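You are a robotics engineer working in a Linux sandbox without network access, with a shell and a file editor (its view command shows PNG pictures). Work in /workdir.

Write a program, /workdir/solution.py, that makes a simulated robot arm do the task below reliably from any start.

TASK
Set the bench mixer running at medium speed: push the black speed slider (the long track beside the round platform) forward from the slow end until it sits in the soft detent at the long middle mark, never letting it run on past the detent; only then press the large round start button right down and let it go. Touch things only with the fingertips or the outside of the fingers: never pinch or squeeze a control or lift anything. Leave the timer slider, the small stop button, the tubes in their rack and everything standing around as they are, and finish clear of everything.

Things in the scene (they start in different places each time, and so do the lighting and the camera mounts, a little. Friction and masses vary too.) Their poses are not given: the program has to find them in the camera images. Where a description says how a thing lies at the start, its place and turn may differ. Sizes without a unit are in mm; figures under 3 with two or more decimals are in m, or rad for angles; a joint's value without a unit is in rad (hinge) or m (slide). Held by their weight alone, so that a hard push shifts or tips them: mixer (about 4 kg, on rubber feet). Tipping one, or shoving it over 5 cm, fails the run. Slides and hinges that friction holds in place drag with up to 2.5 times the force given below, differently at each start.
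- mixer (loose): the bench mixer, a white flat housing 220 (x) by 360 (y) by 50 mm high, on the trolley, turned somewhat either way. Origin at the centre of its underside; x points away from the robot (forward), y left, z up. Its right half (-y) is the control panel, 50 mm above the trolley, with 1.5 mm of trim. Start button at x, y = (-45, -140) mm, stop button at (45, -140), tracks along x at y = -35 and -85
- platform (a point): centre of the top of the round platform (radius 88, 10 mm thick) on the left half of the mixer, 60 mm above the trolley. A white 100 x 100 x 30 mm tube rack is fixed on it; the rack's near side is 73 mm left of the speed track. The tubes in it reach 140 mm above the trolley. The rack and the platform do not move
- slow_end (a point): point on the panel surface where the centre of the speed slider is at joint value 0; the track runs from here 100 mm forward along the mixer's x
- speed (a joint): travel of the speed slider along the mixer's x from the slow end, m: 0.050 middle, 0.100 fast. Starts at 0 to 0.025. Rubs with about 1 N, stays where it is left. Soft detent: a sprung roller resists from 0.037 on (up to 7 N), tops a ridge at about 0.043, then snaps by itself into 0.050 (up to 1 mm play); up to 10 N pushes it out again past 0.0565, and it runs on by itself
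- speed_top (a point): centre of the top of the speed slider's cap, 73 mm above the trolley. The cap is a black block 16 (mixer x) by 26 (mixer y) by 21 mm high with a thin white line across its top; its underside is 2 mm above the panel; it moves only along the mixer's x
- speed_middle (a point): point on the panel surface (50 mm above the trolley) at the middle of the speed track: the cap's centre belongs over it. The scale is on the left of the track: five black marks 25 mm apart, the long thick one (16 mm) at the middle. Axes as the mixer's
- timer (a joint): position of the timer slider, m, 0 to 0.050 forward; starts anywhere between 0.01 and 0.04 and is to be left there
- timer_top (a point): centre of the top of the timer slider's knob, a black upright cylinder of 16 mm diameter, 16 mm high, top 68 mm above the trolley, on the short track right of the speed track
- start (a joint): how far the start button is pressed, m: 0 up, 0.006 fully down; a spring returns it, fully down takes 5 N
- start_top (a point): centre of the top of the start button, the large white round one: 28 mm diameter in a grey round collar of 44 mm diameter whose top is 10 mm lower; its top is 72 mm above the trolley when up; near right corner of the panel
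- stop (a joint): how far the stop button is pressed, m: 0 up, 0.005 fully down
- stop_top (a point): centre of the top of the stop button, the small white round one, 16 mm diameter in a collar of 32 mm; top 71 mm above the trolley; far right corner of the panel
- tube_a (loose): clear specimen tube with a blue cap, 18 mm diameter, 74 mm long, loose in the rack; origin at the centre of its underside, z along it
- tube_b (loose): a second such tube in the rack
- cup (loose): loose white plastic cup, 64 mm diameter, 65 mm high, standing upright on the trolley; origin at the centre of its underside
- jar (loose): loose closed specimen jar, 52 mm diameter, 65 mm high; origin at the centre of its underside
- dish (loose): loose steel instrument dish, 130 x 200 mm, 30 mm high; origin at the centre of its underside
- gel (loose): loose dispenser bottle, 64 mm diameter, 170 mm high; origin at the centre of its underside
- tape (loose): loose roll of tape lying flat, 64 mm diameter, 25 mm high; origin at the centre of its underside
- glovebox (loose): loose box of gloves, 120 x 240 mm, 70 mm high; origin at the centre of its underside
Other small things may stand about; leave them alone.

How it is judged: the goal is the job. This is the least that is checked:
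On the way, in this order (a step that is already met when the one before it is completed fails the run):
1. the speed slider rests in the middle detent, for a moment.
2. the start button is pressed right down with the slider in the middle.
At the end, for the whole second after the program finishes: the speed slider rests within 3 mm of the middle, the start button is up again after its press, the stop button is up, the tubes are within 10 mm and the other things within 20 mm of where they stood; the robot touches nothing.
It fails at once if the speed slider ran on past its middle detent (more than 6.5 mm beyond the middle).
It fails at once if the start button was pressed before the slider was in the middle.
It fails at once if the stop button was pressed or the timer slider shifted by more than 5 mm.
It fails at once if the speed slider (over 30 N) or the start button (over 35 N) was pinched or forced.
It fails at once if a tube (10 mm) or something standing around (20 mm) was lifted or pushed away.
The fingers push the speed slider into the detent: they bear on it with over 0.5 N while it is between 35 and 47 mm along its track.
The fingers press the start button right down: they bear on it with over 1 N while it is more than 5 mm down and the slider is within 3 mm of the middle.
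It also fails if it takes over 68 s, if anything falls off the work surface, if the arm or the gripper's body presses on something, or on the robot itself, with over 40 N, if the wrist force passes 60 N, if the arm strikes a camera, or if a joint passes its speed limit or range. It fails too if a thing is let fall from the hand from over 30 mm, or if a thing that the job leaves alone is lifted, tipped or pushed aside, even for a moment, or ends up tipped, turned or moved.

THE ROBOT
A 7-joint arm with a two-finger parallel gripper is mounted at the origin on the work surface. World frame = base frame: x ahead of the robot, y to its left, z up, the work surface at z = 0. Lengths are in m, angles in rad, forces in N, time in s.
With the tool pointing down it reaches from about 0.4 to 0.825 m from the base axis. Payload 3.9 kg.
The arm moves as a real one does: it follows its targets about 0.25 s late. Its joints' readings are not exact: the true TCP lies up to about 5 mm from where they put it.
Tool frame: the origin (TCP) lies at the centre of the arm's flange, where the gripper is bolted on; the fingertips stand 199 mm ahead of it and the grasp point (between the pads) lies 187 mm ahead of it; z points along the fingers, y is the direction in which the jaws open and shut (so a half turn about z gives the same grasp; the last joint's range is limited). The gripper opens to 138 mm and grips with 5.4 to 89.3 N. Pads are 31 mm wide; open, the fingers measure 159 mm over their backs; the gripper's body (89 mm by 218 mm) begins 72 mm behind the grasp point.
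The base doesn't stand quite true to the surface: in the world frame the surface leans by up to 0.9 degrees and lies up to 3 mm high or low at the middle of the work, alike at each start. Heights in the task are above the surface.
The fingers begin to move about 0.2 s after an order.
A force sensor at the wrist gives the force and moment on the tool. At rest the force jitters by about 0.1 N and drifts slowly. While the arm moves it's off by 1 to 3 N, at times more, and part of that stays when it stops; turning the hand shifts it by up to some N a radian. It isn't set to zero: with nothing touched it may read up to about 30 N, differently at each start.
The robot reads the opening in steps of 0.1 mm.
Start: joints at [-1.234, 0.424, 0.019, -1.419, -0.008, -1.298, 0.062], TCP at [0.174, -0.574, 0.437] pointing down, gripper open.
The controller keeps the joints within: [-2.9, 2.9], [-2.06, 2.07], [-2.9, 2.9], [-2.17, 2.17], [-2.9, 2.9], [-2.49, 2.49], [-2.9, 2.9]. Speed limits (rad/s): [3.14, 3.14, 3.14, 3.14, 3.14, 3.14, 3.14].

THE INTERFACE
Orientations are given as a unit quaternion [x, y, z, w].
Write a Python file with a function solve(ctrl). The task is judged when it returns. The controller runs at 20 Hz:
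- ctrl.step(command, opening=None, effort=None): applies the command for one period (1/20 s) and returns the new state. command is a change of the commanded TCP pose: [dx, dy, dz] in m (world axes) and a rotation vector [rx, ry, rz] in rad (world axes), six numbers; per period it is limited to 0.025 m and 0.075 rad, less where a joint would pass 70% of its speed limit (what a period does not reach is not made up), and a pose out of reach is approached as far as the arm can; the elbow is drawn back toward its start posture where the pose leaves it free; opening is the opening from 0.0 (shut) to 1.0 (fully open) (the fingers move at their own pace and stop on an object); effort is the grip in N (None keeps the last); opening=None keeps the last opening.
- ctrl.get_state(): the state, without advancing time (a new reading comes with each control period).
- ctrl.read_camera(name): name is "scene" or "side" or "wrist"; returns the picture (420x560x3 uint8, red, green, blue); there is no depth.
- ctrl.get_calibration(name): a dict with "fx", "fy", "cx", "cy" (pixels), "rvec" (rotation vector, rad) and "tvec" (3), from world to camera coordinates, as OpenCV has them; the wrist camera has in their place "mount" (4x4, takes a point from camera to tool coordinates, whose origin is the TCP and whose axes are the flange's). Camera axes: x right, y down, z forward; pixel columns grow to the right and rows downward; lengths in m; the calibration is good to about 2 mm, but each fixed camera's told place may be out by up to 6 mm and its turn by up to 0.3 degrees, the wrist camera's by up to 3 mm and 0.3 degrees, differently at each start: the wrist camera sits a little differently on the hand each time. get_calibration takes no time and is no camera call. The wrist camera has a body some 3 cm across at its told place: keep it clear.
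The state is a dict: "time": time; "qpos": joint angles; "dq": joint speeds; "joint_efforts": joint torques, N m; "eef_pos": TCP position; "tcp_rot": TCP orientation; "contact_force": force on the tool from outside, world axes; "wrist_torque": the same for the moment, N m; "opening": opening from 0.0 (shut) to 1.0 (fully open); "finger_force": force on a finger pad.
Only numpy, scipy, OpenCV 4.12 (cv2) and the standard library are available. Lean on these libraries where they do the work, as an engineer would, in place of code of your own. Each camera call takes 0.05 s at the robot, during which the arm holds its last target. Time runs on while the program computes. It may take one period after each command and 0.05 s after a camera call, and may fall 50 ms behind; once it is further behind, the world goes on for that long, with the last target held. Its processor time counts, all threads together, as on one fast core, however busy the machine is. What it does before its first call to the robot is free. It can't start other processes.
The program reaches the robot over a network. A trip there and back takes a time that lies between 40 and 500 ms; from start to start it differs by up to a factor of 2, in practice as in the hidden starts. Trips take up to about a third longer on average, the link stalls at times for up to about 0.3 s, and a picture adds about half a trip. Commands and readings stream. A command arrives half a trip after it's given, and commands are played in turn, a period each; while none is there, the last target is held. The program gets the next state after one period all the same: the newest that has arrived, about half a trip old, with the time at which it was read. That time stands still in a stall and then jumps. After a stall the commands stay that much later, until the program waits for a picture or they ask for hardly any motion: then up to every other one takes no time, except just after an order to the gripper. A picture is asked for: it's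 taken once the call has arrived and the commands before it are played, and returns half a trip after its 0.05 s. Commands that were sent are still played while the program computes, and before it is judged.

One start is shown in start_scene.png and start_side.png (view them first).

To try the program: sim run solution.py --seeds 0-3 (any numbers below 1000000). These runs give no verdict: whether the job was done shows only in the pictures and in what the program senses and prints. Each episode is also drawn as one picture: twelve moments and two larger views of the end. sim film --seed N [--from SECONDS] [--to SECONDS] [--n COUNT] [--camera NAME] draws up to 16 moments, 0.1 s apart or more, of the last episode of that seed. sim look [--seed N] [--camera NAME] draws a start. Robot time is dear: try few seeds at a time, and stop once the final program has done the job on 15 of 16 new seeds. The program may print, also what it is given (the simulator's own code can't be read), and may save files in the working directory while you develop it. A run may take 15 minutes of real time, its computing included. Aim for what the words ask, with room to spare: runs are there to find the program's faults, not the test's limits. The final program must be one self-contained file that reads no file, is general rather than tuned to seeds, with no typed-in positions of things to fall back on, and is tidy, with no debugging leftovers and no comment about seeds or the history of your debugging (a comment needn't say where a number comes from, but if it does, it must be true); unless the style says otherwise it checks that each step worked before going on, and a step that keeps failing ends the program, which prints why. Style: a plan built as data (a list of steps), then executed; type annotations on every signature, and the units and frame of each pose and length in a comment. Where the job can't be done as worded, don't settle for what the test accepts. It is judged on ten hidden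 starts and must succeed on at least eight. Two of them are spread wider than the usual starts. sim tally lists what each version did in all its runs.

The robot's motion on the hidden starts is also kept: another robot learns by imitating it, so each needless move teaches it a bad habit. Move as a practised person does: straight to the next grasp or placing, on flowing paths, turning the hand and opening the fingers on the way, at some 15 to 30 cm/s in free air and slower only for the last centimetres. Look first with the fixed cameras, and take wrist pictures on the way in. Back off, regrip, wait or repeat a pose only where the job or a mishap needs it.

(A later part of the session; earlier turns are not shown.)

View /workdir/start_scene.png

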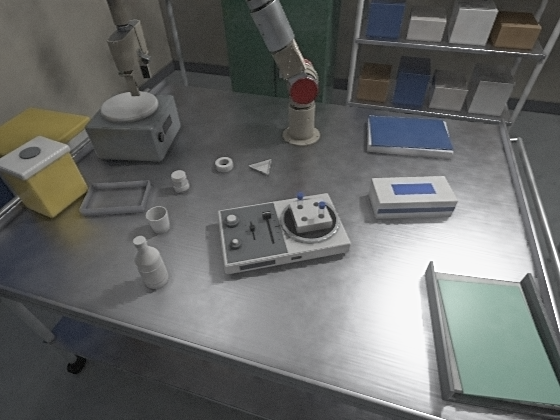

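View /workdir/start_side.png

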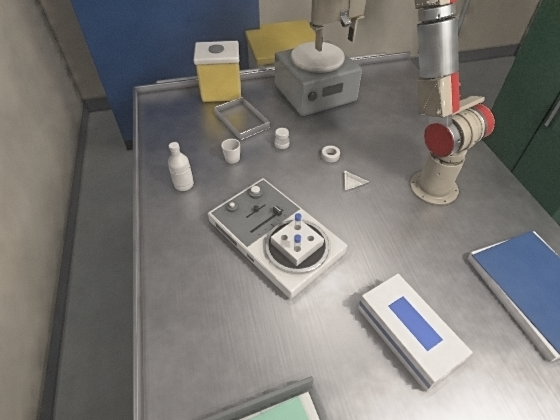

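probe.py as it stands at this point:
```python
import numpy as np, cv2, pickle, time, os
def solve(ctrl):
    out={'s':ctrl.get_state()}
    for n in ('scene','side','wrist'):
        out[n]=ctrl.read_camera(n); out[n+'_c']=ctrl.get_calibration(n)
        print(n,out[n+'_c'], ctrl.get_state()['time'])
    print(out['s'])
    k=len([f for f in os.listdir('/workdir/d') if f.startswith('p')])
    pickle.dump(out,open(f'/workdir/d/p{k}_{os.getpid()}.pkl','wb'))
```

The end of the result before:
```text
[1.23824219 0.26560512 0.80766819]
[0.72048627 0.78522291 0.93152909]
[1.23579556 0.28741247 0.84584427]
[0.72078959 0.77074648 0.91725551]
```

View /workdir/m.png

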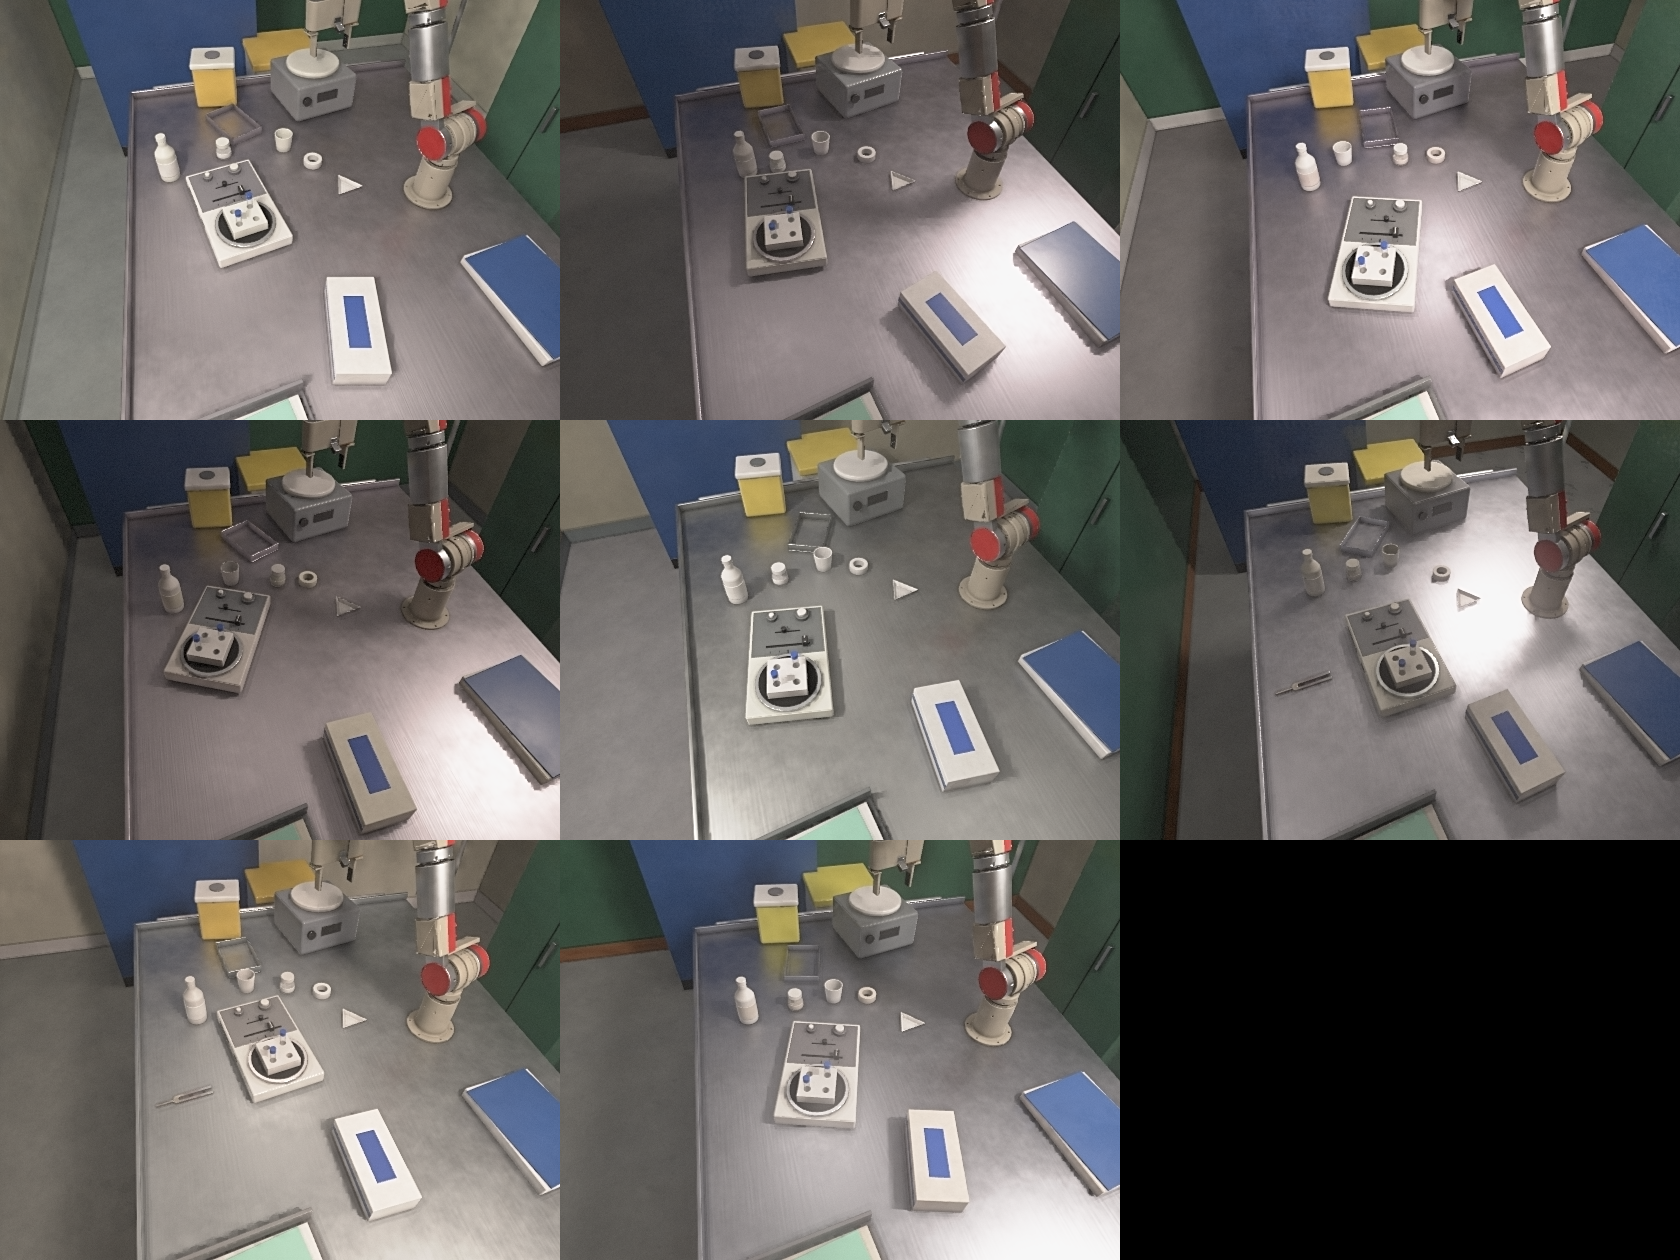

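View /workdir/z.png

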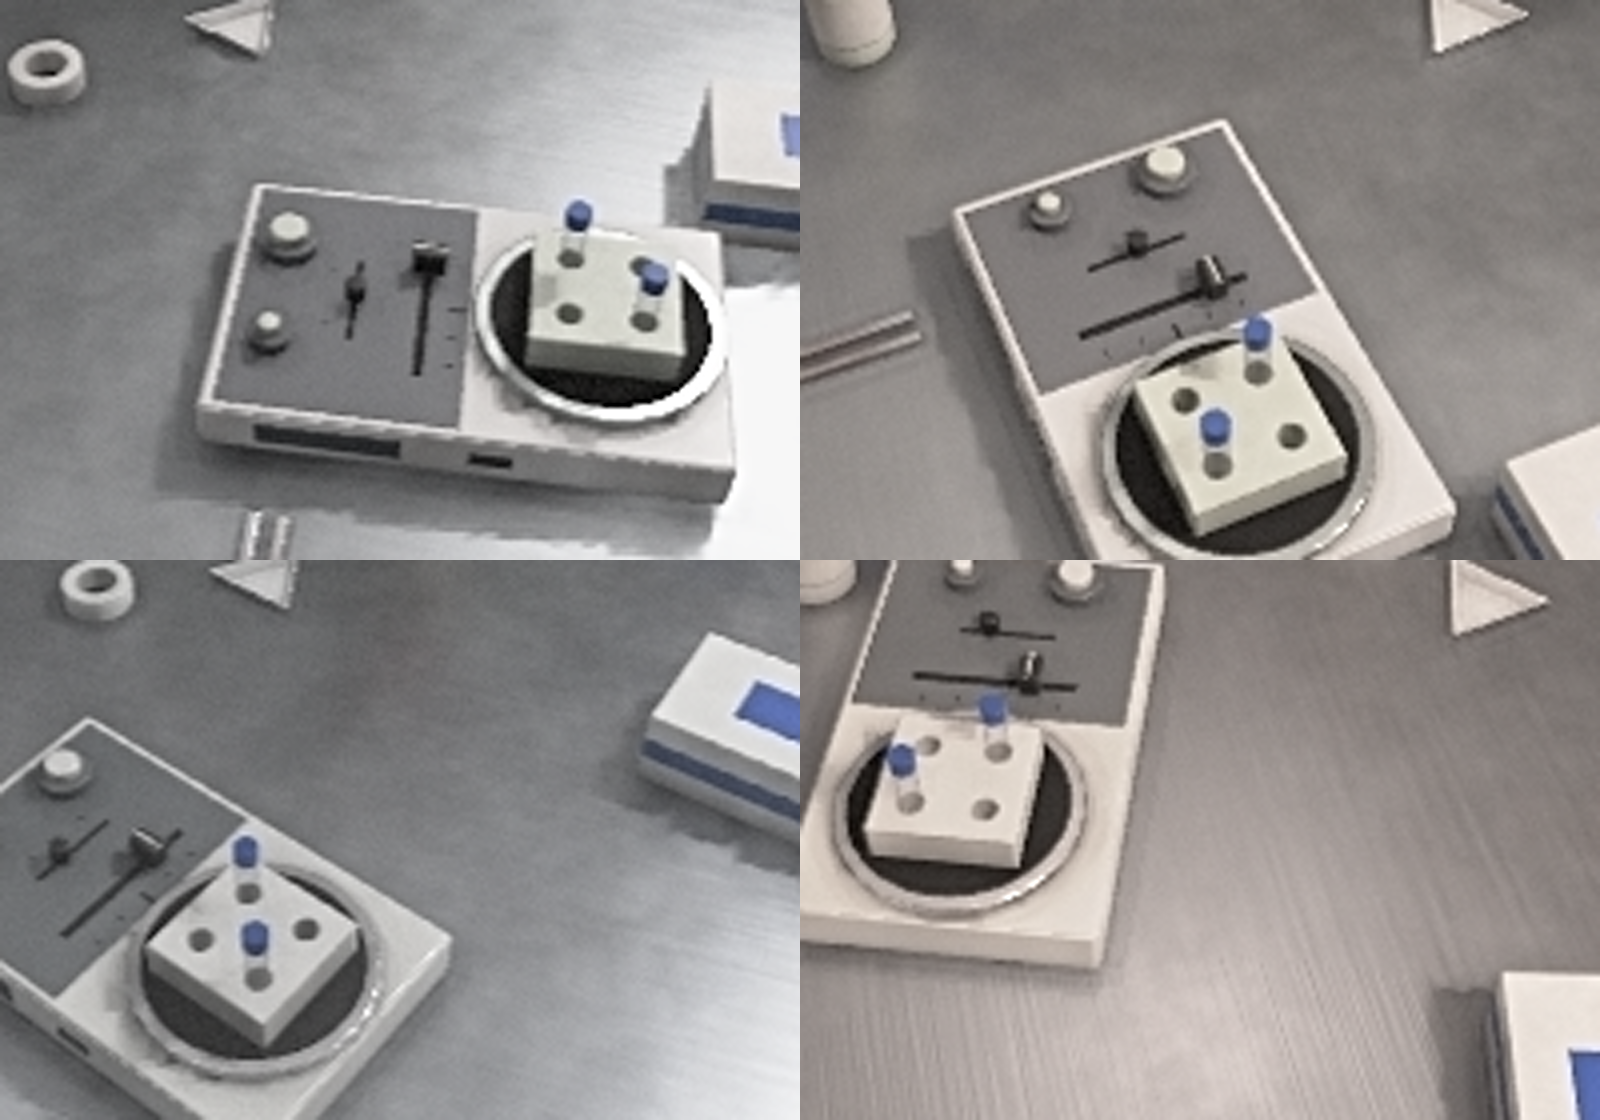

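```bash
cd /workdir; cat > coarse.py <<'E'
import numpy as np, cv2
def KRt(c):
    return np.array([[c['fx'],0,c['cx']],[0,c['fy'],c['cy']],[0,0,1]]),cv2.Rodrigues(c['rvec'])[0],c['tvec']
def rect(img,K,R,t,x0,y0,res,n,z=0.0515):
    H=K@np.column_stack([R[:,0]*res,R[:,1]*res,R@[x0,y0,z]+t])
    return cv2.warpPerspective(img,H,n,flags=cv2.WARP_INVERSE_MAP|cv2.INTER_LINEAR)
def templ(yaw,res):
    g=np.arange(-55,56)*res; X,Y=np.meshgrid(g,g)
    c,s=np.cos(yaw),np.sin(yaw); x=c*X+s*Y; y=-s*X+c*Y
    T=np.ones_like(x); m=(abs(x)<.11)&(abs(y)<.18)
    T[(abs(x)<.104)&(y<-.002)&(y>-.174)]=.4
    r=np.hypot(x,y-.088); T[r<.078]=.1
    m&=~(r<.055)
    T=(T-T[m].mean())*m
    return (T/np.linalg.norm(T)).astype('f4'),m.astype('f4')
def find(views,res=.004):
    x0,y0,n=.1,-.55,(250,275)
    ims=[np.log(rect(cv2.cvtColor(i,cv2.COLOR_RGB2GRAY),*KRt(c),x0,y0,res,n).astype('f4')+10) for i,c in views]
    best=(-9,)
    for yaw in np.radians(np.arange(-48,49,4)):
        T,m=templ(yaw,res); sc=0
        for im in ims:
            a=cv2.matchTemplate(im,T,cv2.TM_CCORR); s=cv2.matchTemplate(im,m,cv2.TM_CCORR); q=cv2.matchTemplate(im*im,m,cv2.TM_CCORR)
            sc=sc+a/np.sqrt(np.maximum(q-s*s/m.sum(),10))
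        _,v,_,l=cv2.minMaxLoc(sc)
        if v>best[0]: best=(v,x0+(l[0]+55)*res,y0+(l[1]+55)*res,yaw)
    return best
if __name__=='__main__':
    import pickle,glob,time
    r=[]
    for f in sorted(glob.glob('d/p*')):
        o=pickle.load(open(f,'rb')); V=[(o[n],o[n+'_c']) for n in('scene','side')]
        t0=time.time();b=find(V);print(b,time.time()-t0)
        Rm=cv2.Rodrigues(np.array([0,0,b[3]]))[0]
        for i,c in V:
            K,R,t=KRt(c)
            r.append(rect(i[...,::-1].copy(),K,R@Rm,R@[b[1],b[2],0]+t,-.14,-.2,.0007,(400,572)))
    cv2.imwrite('z.png',np.hstack(r))
E
python3 coarse.py
```

View /workdir/z.png

```text
(1.1455761194229126, 0.5760000000000001, 0.19399999999999995, np.float64(0.13962634015954636)) 0.11308407783508301
(1.0785787105560303, 0.672, -0.010000000000000009, np.float64(-0.3490658503988659)) 0.09949111938476562
```

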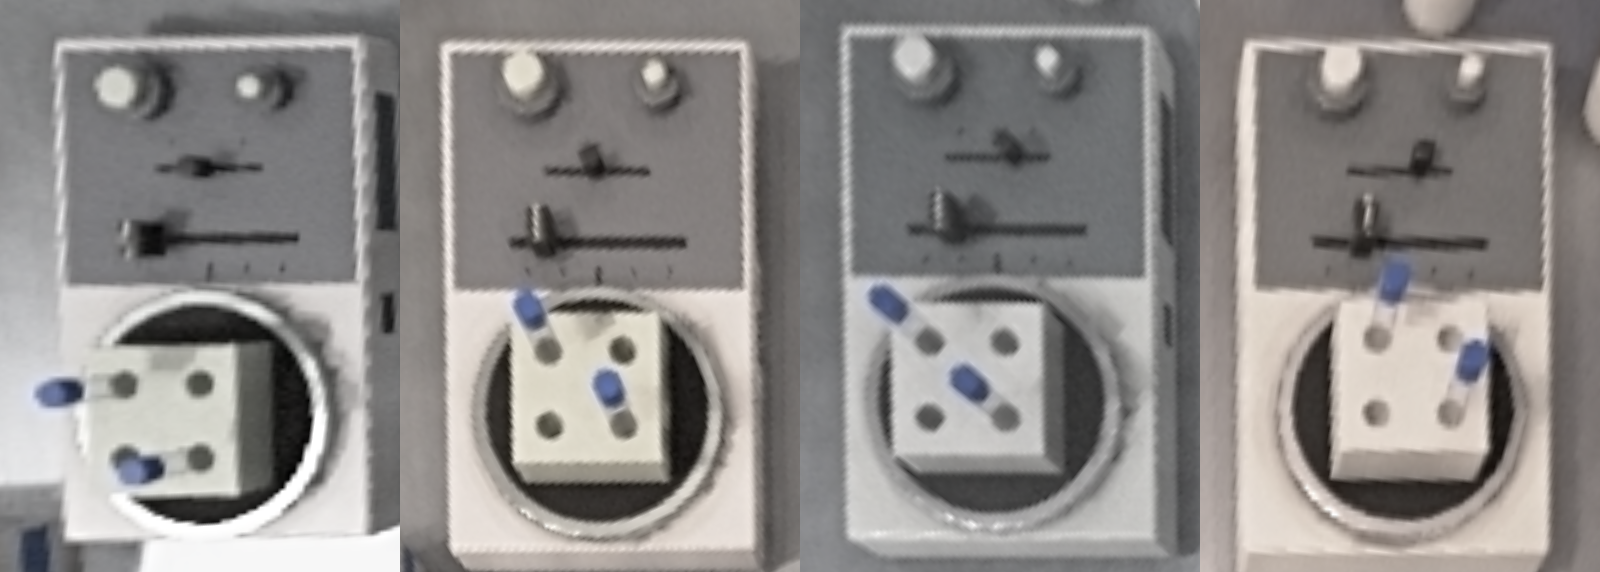

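```bash
cd /workdir; (sed '/^if __name__/,$d' coarse.py; cat <<'E'
import pickle,os
from scipy.spatial.transform import Rotation as Rot, Slerp
def solve(ctrl):
    out={'log':[],'pics':[]}
    s=ctrl.get_state()
    for n in ('scene','side'):
        out[n]=ctrl.read_camera(n); out[n+'_c']=ctrl.get_calibration(n)
    out['wrist_c']=ctrl.get_calibration('wrist')
    b=find([(out[n],out[n+'_c']) for n in('scene','side')]); out['b']=b; print(b)
    s=ctrl.get_state(); P=[s['eef_pos'].copy(),Rot.from_quat(s['tcp_rot'])]
    Rm=Rot.from_euler('z',b[3]); Rt=Rot.from_euler('z',b[3]-np.pi/2)*Rot.from_euler('x',np.pi)
    def go(m,T):
        p1=Rm.apply(m)+[b[1],b[2],.199]; p0=P[0].copy(); sl=Slerp([0,1],Rot.concatenate([P[1],Rt])); n=int(T*20)
        for i in range(1,n+1):
            u=i/n; u=u**3*(10-15*u+6*u*u); p=p0+(p1-p0)*u; r=sl(min(u,1))
            s=ctrl.step(np.r_[p-P[0],(r*P[1].inv()).as_rotvec()],opening=0.0,effort=40); P[0]=p;P[1]=r
            out['log'].append((p,r.as_quat(),s))
    def pic():
        s0=ctrl.get_state();i=ctrl.read_camera('wrist'); out['pics'].append((i,s0,ctrl.get_state()))
    go([-.075,-.035,.23],3.5);pic()
    go([-.075,-.035,.13],1);pic();go([-.075,-.035,.13],.5);pic()
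    go([-.075,-.035,.09],.8);go([-.075,-.035,.09],.5);pic()
    go([-.015,-.035,.09],1.5);go([-.015,-.035,.09],.5);pic()
    go([-.045,-.14,.10],1);go([-.045,-.14,.10],.5);pic()
    k=len(os.listdir('/workdir/d'))
    pickle.dump(out,open(f'/workdir/d/q{k}_{os.getpid()}.pkl','wb'))
E
) > probe2.py; sim run probe2.py --seeds 4; python3 -c "
import pickle,cv2,glob,numpy as np
from scipy.spatial.transform import Rotation as R
np.set_printoptions(precision=2,suppress=True,linewidth=200)
o=pickle.load(open(glob.glob('d/q*')[0],'rb'))
im=[p[0][...,::-1] for p in o['pics']]
cv2.imwrite('m.png',np.vstack([np.hstack(im[:3]),np.hstack(im[3:])]))
for p in o['pics']: print(p[1]['time'],p[2]['time'],p[2]['eef_pos']*1e3)
for p,q,s in o['log'][::2]: print(round(s['time'],2),p*1e3,(s['eef_pos']-p)*1e3,np.degrees((R.from_quat(s['tcp_rot'])*R.from_quat(q).inv()).as_rotvec()),s['contact_force'],round(s['opening'],3),abs(s['dq']).max().round(3))
print(s)
"
```

View /workdir/m.png

```text
seed 4: ran (15.18 s, 0.1 s of it while the program computed)
  peaks (forces smoothed over 0.04 s; joint_speed as a share of its limit): {'wrist_N': 2.88, 'joint_speed': 0.31}
  printed:
    (1.131894588470459, 0.66, -0.030000000000000027, np.float64(-0.13962634015954636))
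seed 4 drawn, picture: /workdir/pics/film_3_4.png
1 run
4.3917 5.05 [580.12 -44.41 435.21]
6.05 6.525 [579.99 -50.92 338.58]
7.025 7.5083 [578.68 -51.72 334.44]
8.8 9.2917 [579.31 -51.77 295.21]
11.2833 11.7667 [639.18 -59.62 295.22]
13.2583 13.75 [ 594.67 -159.67  305.25]
0.94 [ 175.71 -576.53  430.94] [-0.01 -0.03 -0.06] [0. 0. 0.] [-15.73  -0.61  -5.49] 1.0 0.005
1.04 [ 175.99 -576.16  430.94] [-0.29 -0.39 -0.03] [0.   0.   0.02] [-15.85  -0.7   -5.26] 1.0 0.005
1.14 [ 177.02 -574.84  430.93] [-1.37 -1.73  0.01] [-0.    0.    0.08] [-16.11  -0.83  -5.11] 1.0 0.003
1.24 [ 179.16 -572.07  430.92] [-3.47 -4.48 -0.01] [ 0.01 -0.    0.21] [-15.67  -0.9   -5.05] 1.0 0.004
1.34 [ 182.73 -567.48  430.91] [-7.03 -9.07 -0.01] [ 0.01 -0.    0.43] [-15.73  -0.85  -5.14] 1.0 0.002
1.43 [ 187.94 -560.75  430.88] [-12.29 -15.81   0.05] [ 0.01 -0.    0.74] [-15.81  -1.01  -4.9 ] 0.946 0.004
1.54 [ 194.95 -551.72  430.85] [-18.61 -24.6    0.12] [ 0.01 -0.01  1.24] [-16.17  -1.63  -5.72] 0.738 0.036
1.64 [ 203.84 -540.25  430.81] [-26.25 -34.7    2.74] [-0.23 -0.03  1.77] [-16.25  -1.83  -5.34] 0.542 0.063
1.74 [ 214.64 -526.34  430.75] [-35.27 -45.73   6.58] [-0.55 -0.01  2.29] [-16.19  -2.14  -4.69] 0.345 0.096
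1.84 [ 227.31 -510.    430.69] [-44.72 -56.24   7.09] [-0.5   0.06  2.86] [-15.87  -1.41  -5.12] 0.146 0.143
1.93 [ 241.77 -491.36  430.62] [-54.69 -68.16   7.17] [-0.47  0.1   3.48] [-15.91  -2.06  -5.04] 0.024 0.198
2.04 [ 257.89 -470.58  430.55] [-63.58 -78.99   7.19] [-0.45  0.14  4.04] [-16.57  -1.45  -4.58] 0.003 0.269
2.13 [ 275.51 -447.86  430.46] [-73.36 -91.4    7.24] [-0.43  0.17  4.65] [-17.13  -0.77  -4.47] 0.003 0.334
2.23 [ 294.43 -423.47  430.37] [ -81.84 -102.5     7.43] [-0.44  0.18  5.18] [-16.5   -0.9   -5.43] 0.003 0.409
2.34 [ 314.43 -397.7   430.28] [ -88.45 -111.27    7.65] [-0.44  0.17  5.59] [-16.35  -1.21  -5.17] 0.003 0.494
2.43 [ 335.24 -370.86  430.18] [ -96.71 -121.75    7.84] [-0.44  0.16  6.02] [-16.53  -1.69  -5.23] 0.003 0.571
2.54 [ 356.62 -343.3   430.07] [-102.06 -127.93    8.08] [-0.44  0.15  6.12] [-17.42  -1.59  -4.87] 0.003 0.659
2.64 [ 378.28 -315.38  429.97] [-107.13 -134.18    8.28] [-0.45  0.17  6.29] [-16.79  -1.48  -3.34] 0.003 0.736
2.74 [ 399.93 -287.46  429.87] [-109.96 -138.36    8.38] [-0.44  0.14  6.48] [-16.54  -0.46  -4.74] 0.003 0.811
2.84 [ 421.31 -259.91  429.76] [-111.54 -140.86    8.47] [-0.43  0.12  6.59] [-15.58   0.01  -5.21] 0.003 0.875
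2.94 [ 442.13 -233.07  429.66] [-111.71 -141.52    8.52] [-0.42  0.11  6.61] [-16.09   1.99  -4.62] 0.003 0.926
3.03 [ 462.12 -207.29  429.57] [-112.31 -142.63    8.55] [-0.41  0.1   6.65] [-16.78  -0.73  -6.4 ] 0.003 0.955
3.14 [ 481.04 -182.9   429.48] [-108.   -137.41    8.54] [-0.4   0.1   6.41] [-16.62   0.82  -3.84] 0.003 0.955
3.24 [ 498.66 -160.19  429.39] [-104.75 -133.33    8.52] [-0.39  0.09  6.24] [-16.    -0.19  -6.45] 0.003 0.943
3.34 [ 514.78 -139.4   429.32] [-101.02 -127.39    8.54] [-0.43  0.07  5.95] [-15.07  -1.83  -4.99] 0.003 0.93
3.44 [ 529.24 -120.76  429.25] [ -97.39 -118.51    8.28] [-0.42  0.13  5.62] [-14.14  -0.93  -4.95] 0.003 0.901
3.53 [ 541.91 -104.43  429.19] [ -93.61 -110.87    8.07] [-0.25  0.56  5.29] [-16.59   0.6   -4.63] 0.003 0.861
3.64 [552.71 -90.51 429.13] [-83.92 -98.61   8.3 ] [-0.33  0.47  4.71] [-16.53   1.18  -7.28] 0.003 0.795
3.74 [561.6  -79.05 429.09] [-74.99 -87.37   8.37] [-0.37  0.4   4.18] [-15.87  -0.88  -4.9 ] 0.003 0.72
3.84 [568.61 -70.01 429.06] [-65.65 -75.4    8.39] [-0.4   0.36  3.63] [-16.51  -0.33  -3.99] 0.003 0.638
3.93 [573.82 -63.29 429.03] [-57.26 -64.59   8.39] [-0.41  0.33  3.12] [-16.32  -0.39  -5.18] 0.003 0.564
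3.97 [577.39 -58.69 429.02] [-56.22 -63.23   8.4 ] [-0.42  0.31  3.07] [-16.34  -1.75  -6.18] 0.003 0.537
3.97 [579.54 -55.93 429.01] [-58.36 -66.     8.41] [-0.41  0.31  3.2 ] [-16.34  -1.75  -6.18] 0.003 0.537
4.24 [580.56 -54.61 429.  ] [-28.91 -27.04   8.27] [-0.45  0.18  1.58] [-15.65  -1.52  -6.41] 0.003 0.278
4.33 [580.85 -54.24 429.  ] [-22.6  -17.37   8.2 ] [-0.44  0.2   1.6 ] [-15.69  -0.26  -5.74] 0.003 0.184
5.09 [580.86 -54.22 428.88] [-0.77  8.33  6.33] [-0.3   0.29  0.96] [-16.13   0.92  -5.25] 0.003 0.075
5.2 [580.86 -54.22 426.34] [-1.26  3.27  8.95] [-0.36  0.33  0.39] [-16.14  -0.46  -5.46] 0.003 0.068
5.29 [580.86 -54.22 418.65] [-1.75 -1.35 16.61] [-0.44  0.34 -0.12] [-15.58  -1.17  -4.74] 0.003 0.113
5.38 [580.86 -54.22 405.48] [-2.76 -4.12 29.93] [-0.55  0.49 -0.45] [-16.93  -0.62  -5.14] 0.003 0.043
5.49 [580.86 -54.22 388.31] [-2.99 -4.13 47.1 ] [-0.54  0.54 -0.49] [-16.05  -0.88  -5.13] 0.003 0.024
5.6 [580.86 -54.22 369.69] [-2.43 -1.52 65.01] [-0.45  0.55 -0.27] [-16.25  -0.25  -5.23] 0.003 0.042
5.7 [580.86 -54.22 352.52] [-0.71  1.17 80.43] [-0.35  0.32  0.02] [-16.48  -0.85  -4.02] 0.003 0.162
5.8 [580.86 -54.22 339.35] [ 1.95  3.94 86.6 ] [-0.25 -0.42  0.37] [-13.74  -0.8   -3.6 ] 0.003 0.268
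5.9 [580.86 -54.22 331.66] [ 1.33  7.25 80.58] [-0.12  0.01  0.73] [-17.23  -0.71  -4.6 ] 0.003 0.295
5.99 [580.86 -54.22 329.12] [ 0.61  8.69 68.71] [-0.14  0.35  0.87] [-16.36  -0.72  -4.7 ] 0.003 0.316
6.57 [580.86 -54.22 329.  ] [-0.97  3.09  8.75] [-0.29  0.37  0.3 ] [-16.27  -0.28  -4.92] 0.003 0.046
6.67 [580.86 -54.22 329.  ] [-1.15  2.77  7.5 ] [-0.31  0.34  0.26] [-16.16  -0.96  -4.92] 0.003 0.022
6.78 [580.86 -54.22 329.  ] [-1.24  2.63  6.96] [-0.33  0.34  0.25] [-16.11  -0.77  -5.09] 0.003 0.009
6.88 [580.86 -54.22 329.  ] [-1.3   2.55  6.66] [-0.33  0.34  0.24] [-15.88  -0.77  -5.01] 0.003 0.007
6.97 [580.86 -54.22 329.  ] [-1.33  2.48  6.5 ] [-0.33  0.34  0.23] [-15.77  -1.04  -4.88] 0.003 0.013
7.56 [580.86 -54.22 328.91] [-2.22  2.5   5.49] [-0.33  0.5   0.24] [-16.    -0.57  -5.01] 0.003 0.011
7.66 [580.86 -54.22 327.05] [-2.27  2.49  7.31] [-0.33  0.5   0.24] [-16.01  -0.54  -5.04] 0.003 0.005
7.76 [580.86 -54.22 321.8 ] [-2.3   2.48 12.53] [-0.33  0.51  0.24] [-15.88  -0.67  -5.32] 0.003 0.003
7.85 [580.86 -54.22 313.64] [-2.31  2.47 20.68] [-0.33  0.51  0.23] [-15.91  -0.61  -5.23] 0.003 0.004
7.96 [580.86 -54.22 304.36] [-2.35  2.45 29.88] [-0.33  0.52  0.23] [-16.09  -0.31  -5.17] 0.003 0.012
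8.06 [580.86 -54.22 296.2 ] [-2.11  2.43 37.54] [-0.34  0.47  0.23] [-15.83  -0.55  -5.11] 0.003 0.036
8.16 [580.86 -54.22 290.95] [-1.21  2.4  41.13] [-0.34  0.32  0.23] [-16.01  -1.23  -4.94] 0.003 0.082
8.25 [580.86 -54.22 289.09] [ 0.51  2.33 40.13] [-0.34  0.04  0.22] [-16.16  -0.23  -4.15] 0.003 0.133
8.36 [580.86 -54.22 289.  ] [ 1.98  2.33 32.97] [-0.34 -0.43  0.22] [-15.23   0.06  -5.37] 0.003 0.208
8.46 [580.86 -54.22 289.  ] [ 0.46  2.45 24.12] [-0.33  0.03  0.23] [-17.47  -0.04  -5.11] 0.003 0.102
8.56 [580.86 -54.22 289.  ] [-1.07  2.4  16.48] [-0.33  0.49  0.22] [-18.03  -0.84  -5.44] 0.003 0.125
8.66 [580.86 -54.22 289.  ] [-1.13  2.41 11.4 ] [-0.33  0.43  0.23] [-15.8   -1.2   -5.12] 0.003 0.088
8.75 [580.86 -54.22 289.  ] [-1.22  2.43  8.87] [-0.33  0.4   0.23] [-16.48  -0.8   -5.69] 0.003 0.047
9.34 [580.88 -54.22 289.  ] [-1.59  2.45  6.17] [-0.34  0.38  0.23] [-16.39  -0.97  -4.66] 0.003 0.008
9.43 [581.37 -54.29 289.  ] [-2.1   2.51  6.12] [-0.34  0.39  0.23] [-16.4   -0.79  -4.66] 0.003 0.005
9.53 [582.97 -54.52 289.  ] [-3.72  2.73  6.09] [-0.34  0.39  0.23] [-16.4   -0.9   -4.57] 0.003 0.002
9.64 [586.01 -54.95 289.  ] [-6.76  3.15  6.08] [-0.33  0.39  0.23] [-16.41  -0.97  -4.62] 0.003 0.004
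9.73 [590.55 -55.58 289.  ] [-11.33   3.78   6.04] [-0.34  0.4   0.23] [-16.44  -1.04  -4.63] 0.003 0.007
9.84 [596.4  -56.41 289.  ] [-17.22   4.6    5.77] [-0.33  0.43  0.23] [-16.23  -1.04  -4.57] 0.003 0.01
9.94 [603.23 -57.37 289.  ] [-24.04   5.49   4.91] [-0.33  0.51  0.24] [-16.18  -0.88  -4.46] 0.003 0.025
10.03 [610.57 -58.4  289.  ] [-30.67   6.34   3.93] [-0.32  0.66  0.23] [-17.46  -0.9   -5.79] 0.003 0.077
10.14 [617.91 -59.43 289.  ] [-33.96   6.92   4.91] [-0.33  0.51  0.24] [-16.54  -0.6   -4.62] 0.003 0.128
10.23 [624.73 -60.39 289.  ] [-36.41   7.66   5.4 ] [-0.33  0.46  0.26] [-16.49   0.42  -5.1 ] 0.003 0.153
10.33 [630.59 -61.21 289.  ] [-36.51   8.18   5.76] [-0.32  0.41  0.28] [-17.04  -0.85  -5.44] 0.003 0.181
10.43 [635.12 -61.85 289.  ] [-34.6    7.79   5.98] [-0.31  0.39  0.23] [-17.02  -0.17  -4.97] 0.003 0.2
10.54 [638.17 -62.28 289.  ] [-30.26   6.33   6.1 ] [-0.3   0.38  0.1 ] [-17.05  -0.65  -5.47] 0.003 0.21
10.63 [639.77 -62.5  289.  ] [-25.57   4.72   6.2 ] [-0.36  0.38  0.03] [-17.12  -1.51  -5.59] 0.003 0.207
10.74 [640.25 -62.57 289.  ] [-18.8    4.05   6.21] [-0.35  0.36  0.09] [-16.77  -1.59  -5.58] 0.003 0.187
10.83 [640.27 -62.57 289.  ] [-13.47   3.63   6.18] [-0.34  0.36  0.14] [-15.95  -0.99  -5.45] 0.003 0.16
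10.94 [640.27 -62.57 289.  ] [-8.46  3.1   6.19] [-0.34  0.36  0.18] [-15.95  -0.23  -5.  ] 0.003 0.12
11.03 [640.27 -62.57 289.  ] [-5.67  2.79  6.2 ] [-0.33  0.35  0.19] [-16.19  -0.49  -4.64] 0.003 0.085
11.14 [640.27 -62.57 289.  ] [-3.29  2.55  6.24] [-0.33  0.35  0.21] [-16.23  -0.65  -4.8 ] 0.003 0.045
11.24 [640.27 -62.57 289.  ] [-2.26  2.5   6.26] [-0.33  0.35  0.22] [-16.82  -0.58  -4.88] 0.003 0.023
11.82 [640.22 -62.69 289.01] [-1.1   2.97  6.23] [-0.33  0.35  0.34] [-16.24  -0.4   -4.98] 0.003 0.02
11.92 [639.1  -65.23 289.27] [-0.09  5.12  6.  ] [-0.35  0.35  0.27] [-16.38  -0.71  -4.81] 0.003 0.011
12.01 [635.69 -72.9  290.04] [ 3.29 12.81  5.25] [-0.34  0.35  0.27] [-16.22  -0.67  -4.94] 0.003 0.006
12.12 [629.85 -86.04 291.35] [ 9.1  25.97  3.93] [-0.34  0.35  0.26] [-16.18  -0.58  -4.99] 0.003 0.002
12.22 [ 622.24 -103.18  293.07] [16.68 43.06  2.22] [-0.34  0.35  0.26] [-16.2   -0.39  -5.03] 0.003 0.009
12.32 [ 613.99 -121.77  294.93] [24.85 61.34  0.37] [-0.34  0.35  0.32] [-16.31  -0.44  -4.8 ] 0.003 0.037
12.42 [ 606.38 -138.9   296.65] [32.24 77.23 -1.34] [-0.32  0.36  0.52] [-16.46  -0.28  -5.09] 0.003 0.093
12.51 [ 600.54 -152.04  297.96] [37.43 87.54 -2.99] [-0.32  0.24  0.88] [-15.9   -0.75  -4.89] 0.003 0.166
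12.62 [ 597.13 -159.72  298.73] [35.27 82.66 -3.61] [-0.25  0.24  0.89] [-16.36   0.87  -5.13] 0.003 0.255
12.72 [ 596.01 -162.26  298.99] [28.1  65.19 -1.53] [-0.37  0.34  0.46] [-16.64   0.2   -5.13] 0.003 0.302
12.82 [ 595.95 -162.37  299.  ] [19.49 44.65  1.05] [-0.38  0.33  0.05] [-15.39   0.23  -5.03] 0.003 0.332
12.91 [ 595.95 -162.37  299.  ] [11.5  25.52  3.1 ] [-0.5   0.34 -0.42] [-16.38  -2.71  -4.75] 0.003 0.246
13.02 [ 595.95 -162.37  299.  ] [ 3.87 11.67  5.13] [-0.53  0.61 -0.49] [-16.61  -0.97  -4.3 ] 0.003 0.186
13.11 [ 595.95 -162.37  299.  ] [1.23 7.71 5.6 ] [-0.35  0.6  -0.13] [-16.55  -1.46  -5.31] 0.003 0.12
13.21 [ 595.95 -162.37  299.  ] [0.88 7.58 5.86] [-0.22  0.39  0.32] [-15.93   0.57  -4.81] 0.003 0.05
{'time': 13.2083, 'qpos': array([-0.21,  0.56,  0.02, -1.55, -0.02, -1.03,  1.52]), 'dq': array([-0.02, -0.01,  0.01, -0.01,  0.  ,  0.01, -0.05]), 'joint_efforts': array([ -2.22, -46.28,  -4.55,   5.09,   0.31,   0.63,  -0.12]), 'eef_pos': array([ 0.6 , -0.15,  0.3 ]), 'tcp_rot': array([-0.66,  0.75,  0.  , -0.  ]), 'contact_force': array([-15.93,   0.57,  -4.81]), 'wrist_torque': array([0.06, 0.47, 0.17]), 'finger_force': 0.0, 'opening': 0.0030091583078935887}
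```

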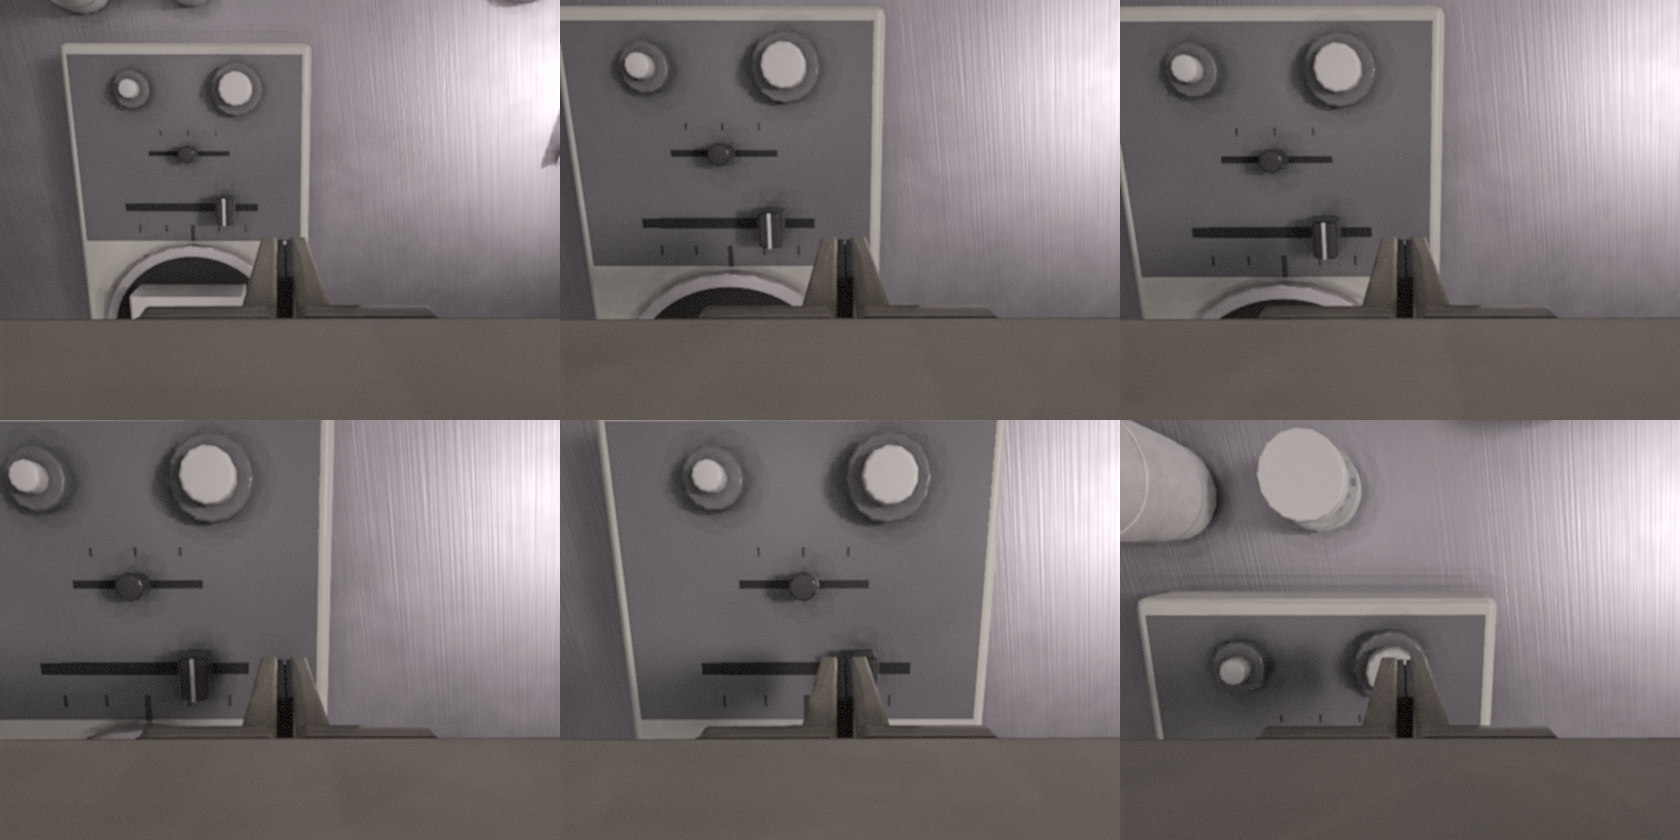

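```bash
cd /workdir; cat > fit.py <<'E'
import numpy as np, cv2,pickle,glob
from scipy.spatial.transform import Rotation as Rot
from scipy.ndimage import map_coordinates
from scipy.optimize import least_squares
np.set_printoptions(precision=2,suppress=True,linewidth=200)
from coarse import *
def T(r,p):
    M=np.eye(4);M[:3,:3]=r.as_matrix();M[:3,3]=p;return M
def line(a,b,n,z=.0515,k=16):
    p=np.linspace(a,b,k); return np.c_[p,np.full(k,z),np.tile(n,(k,1)),np.zeros(k)]
def circ(c,r,z,k=16):
    a=np.arange(k)*2*np.pi/k; d=np.c_[np.cos(a),np.sin(a)]
    return np.c_[c+r*d,np.full(k,z),-d,np.zeros(k)]
G={'far':line((.104,-.165),(.104,-.01),(1,0)),'near':line((-.104,-.165),(-.104,-.01),(-1,0)),'right':line((-.095,-.174),(.095,-.174),(0,-1)),
'left':line((-.095,-.002),(.095,-.002),(0,1)),'start':circ((-.045,-.14),.014,.072),'stop':circ((.045,-.14),.008,.071),
'trL':line((.012,-.032),(.055,-.032),(0,1),k=8),'trR':line((.012,-.038),(.055,-.038),(0,-1),k=8)}
E=np.vstack(list(G.values())); lab=np.concatenate([[k]*len(v) for k,v in G.items()])
def proj(K,M,p):
    q=(p@M[:3,:3].T+M[:3,3])@K.T; return q[:,:2]/q[:,2:]
def fit(img,K,C,M0,wrist=True):
    g=cv2.GaussianBlur(np.log(cv2.cvtColor(img,cv2.COLOR_RGB2GRAY).astype('f4')+30),(0,0),.8)
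    x=np.zeros(6); pose=lambda x:M0@T(Rot.from_rotvec(x[3:]),x[:3])
    for w in (20,8,3,3):
        M=C@pose(x); u=proj(K,M,E[:,:3]); tg=np.cross(E[:,3:],[0,0,1]); t=proj(K,M,E[:,:3]+1e-3*tg)-u
        n=np.c_[-t[:,1],t[:,0]]; n/=np.linalg.norm(n,axis=1)[:,None]; n*=np.sign(((proj(K,M,E[:,:3]+1e-3*E[:,3:])-u)*n).sum(1))[:,None]
        s=np.arange(-w,w+.01,.25); q=u[:,None]+s[None,:,None]*n[:,None]
        pr=map_coordinates(g,[q[...,1],q[...,0]],order=1,mode='nearest'); pr=np.exp(pr) if w<5 else pr*100; d=pr[:,4:]-pr[:,:-4]; k=d.argmax(1)
        ok=(d.max(1)>2)&(u[:,0]>3)&(u[:,0]<556)&(u[:,1]>3)&(u[:,1]<300)&~((abs(u[:,0]-280)<55)&(u[:,1]>225))
        m=u+s[k+2][:,None]*n
        f=lambda x:np.r_[((proj(K,C@pose(x),E[ok,:3])-m[ok])*n[ok]).sum(1),x[3:5]/.01]
        x=least_squares(f,x,loss='cauchy',f_scale=w/6,x_scale=1e-3).x
    r=f(x)[:-2]
    return pose(x),{k:(round(float(np.median(r[lab[ok]==k])),2),int((lab[ok]==k).sum())) for k in G if (lab[ok]==k).any()},np.median(abs(r))
if __name__=='__main__':
    o=pickle.load(open(glob.glob('d/q*')[0],'rb')); c=o['wrist_c'];b=o['b']
    K=np.array([[c['fx'],0,c['cx']],[0,c['fy'],c['cy']],[0,0,1]]); M0=T(Rot.from_euler('z',b[3]),[b[1],b[2],0]); R=[]
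    for i,s0,s in o['pics']:
        C=np.linalg.inv(T(Rot.from_quat(s['tcp_rot']),s['eef_pos'])@c['mount'])
        M,r,e=fit(i,K,C,M0); print(M[:3,3]*1e3,(M@[0,-.035,.05,1])[:3]*1e3,np.degrees(Rot.from_matrix(M[:3,:3]).as_rotvec()),r,round(e,2))
        X=C@M; R.append(rect(i[...,::-1].copy(),K,X[:3,:3],X[:3,3],-.125,-.19,.00025,(1000,800)))
    cv2.imwrite('z.png',np.hstack([R[2],R[4]]))
    cv2.imwrite('m.png',np.hstack([cv2.resize(o['pics'][k][0][210:340,190:370,::-1],None,fx=5,fy=5,interpolation=cv2.INTER_CUBIC) for k in (2,3)]))
E
python3 fit.py
```

View /workdir/z.png

View /workdir/m.png

```text
[668.13  -8.54  -6.25] [663.26 -47.34  40.61] [ 4.84 -0.55 -6.82] {'far': (-0.47, 15), 'near': (-0.03, 15), 'right': (0.19, 16), 'left': (0.27, 10), 'start': (-0.0, 16), 'stop': (-0.79, 16), 'trL': (-0.94, 8), 'trR': (-0.8, 8)} 0.47
[664.72 -23.04 -15.04] [659.69 -61.14  32.37] [ 4.03 -0.18 -7.62] {'far': (-0.61, 12), 'near': (-0.23, 13), 'right': (0.2, 16), 'left': (0.16, 11), 'start': (0.41, 16), 'stop': (-0.29, 16), 'trL': (-1.81, 8), 'trR': (-0.2, 8)} 0.34
[664.35 -20.64  -5.3 ] [659.75 -59.28  41.72] [ 4.66  0.35 -7.61] {'far': (0.1, 9), 'near': (0.07, 13), 'right': (0.18, 16), 'left': (-0.02, 11), 'start': (0.42, 16), 'stop': (-0.52, 14), 'trL': (-2.33, 8), 'trR': (-0.17, 8)} 0.41
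[665.86 -24.02  -5.94] [660.02 -59.65  43.27] [ 1.18 -1.22 -7.73] {'near': (0.08, 12), 'left': (-0.12, 8), 'start': (-0.16, 16), 'stop': (-0.25, 16), 'trL': (-1.99, 8), 'trR': (-1.02, 8)} 0.5
[663.24 -24.14  -8.61] [658.28 -58.93  41.29] [ 0.12 -0.68 -7.16] {'far': (0.13, 16), 'near': (0.14, 16), 'left': (-0.84, 11), 'start': (-0.46, 16), 'stop': (0.25, 16), 'trL': (-2.33, 7), 'trR': (-0.67, 7)} 0.54
[665.98 -12.24  30.55] [659.55 -58.44  69.9 ] [14.83 -1.11 -7.79] {'far': (-0.21, 3), 'near': (0.49, 6), 'right': (0.01, 16), 'stop': (-0.19, 16)} 0.16
```

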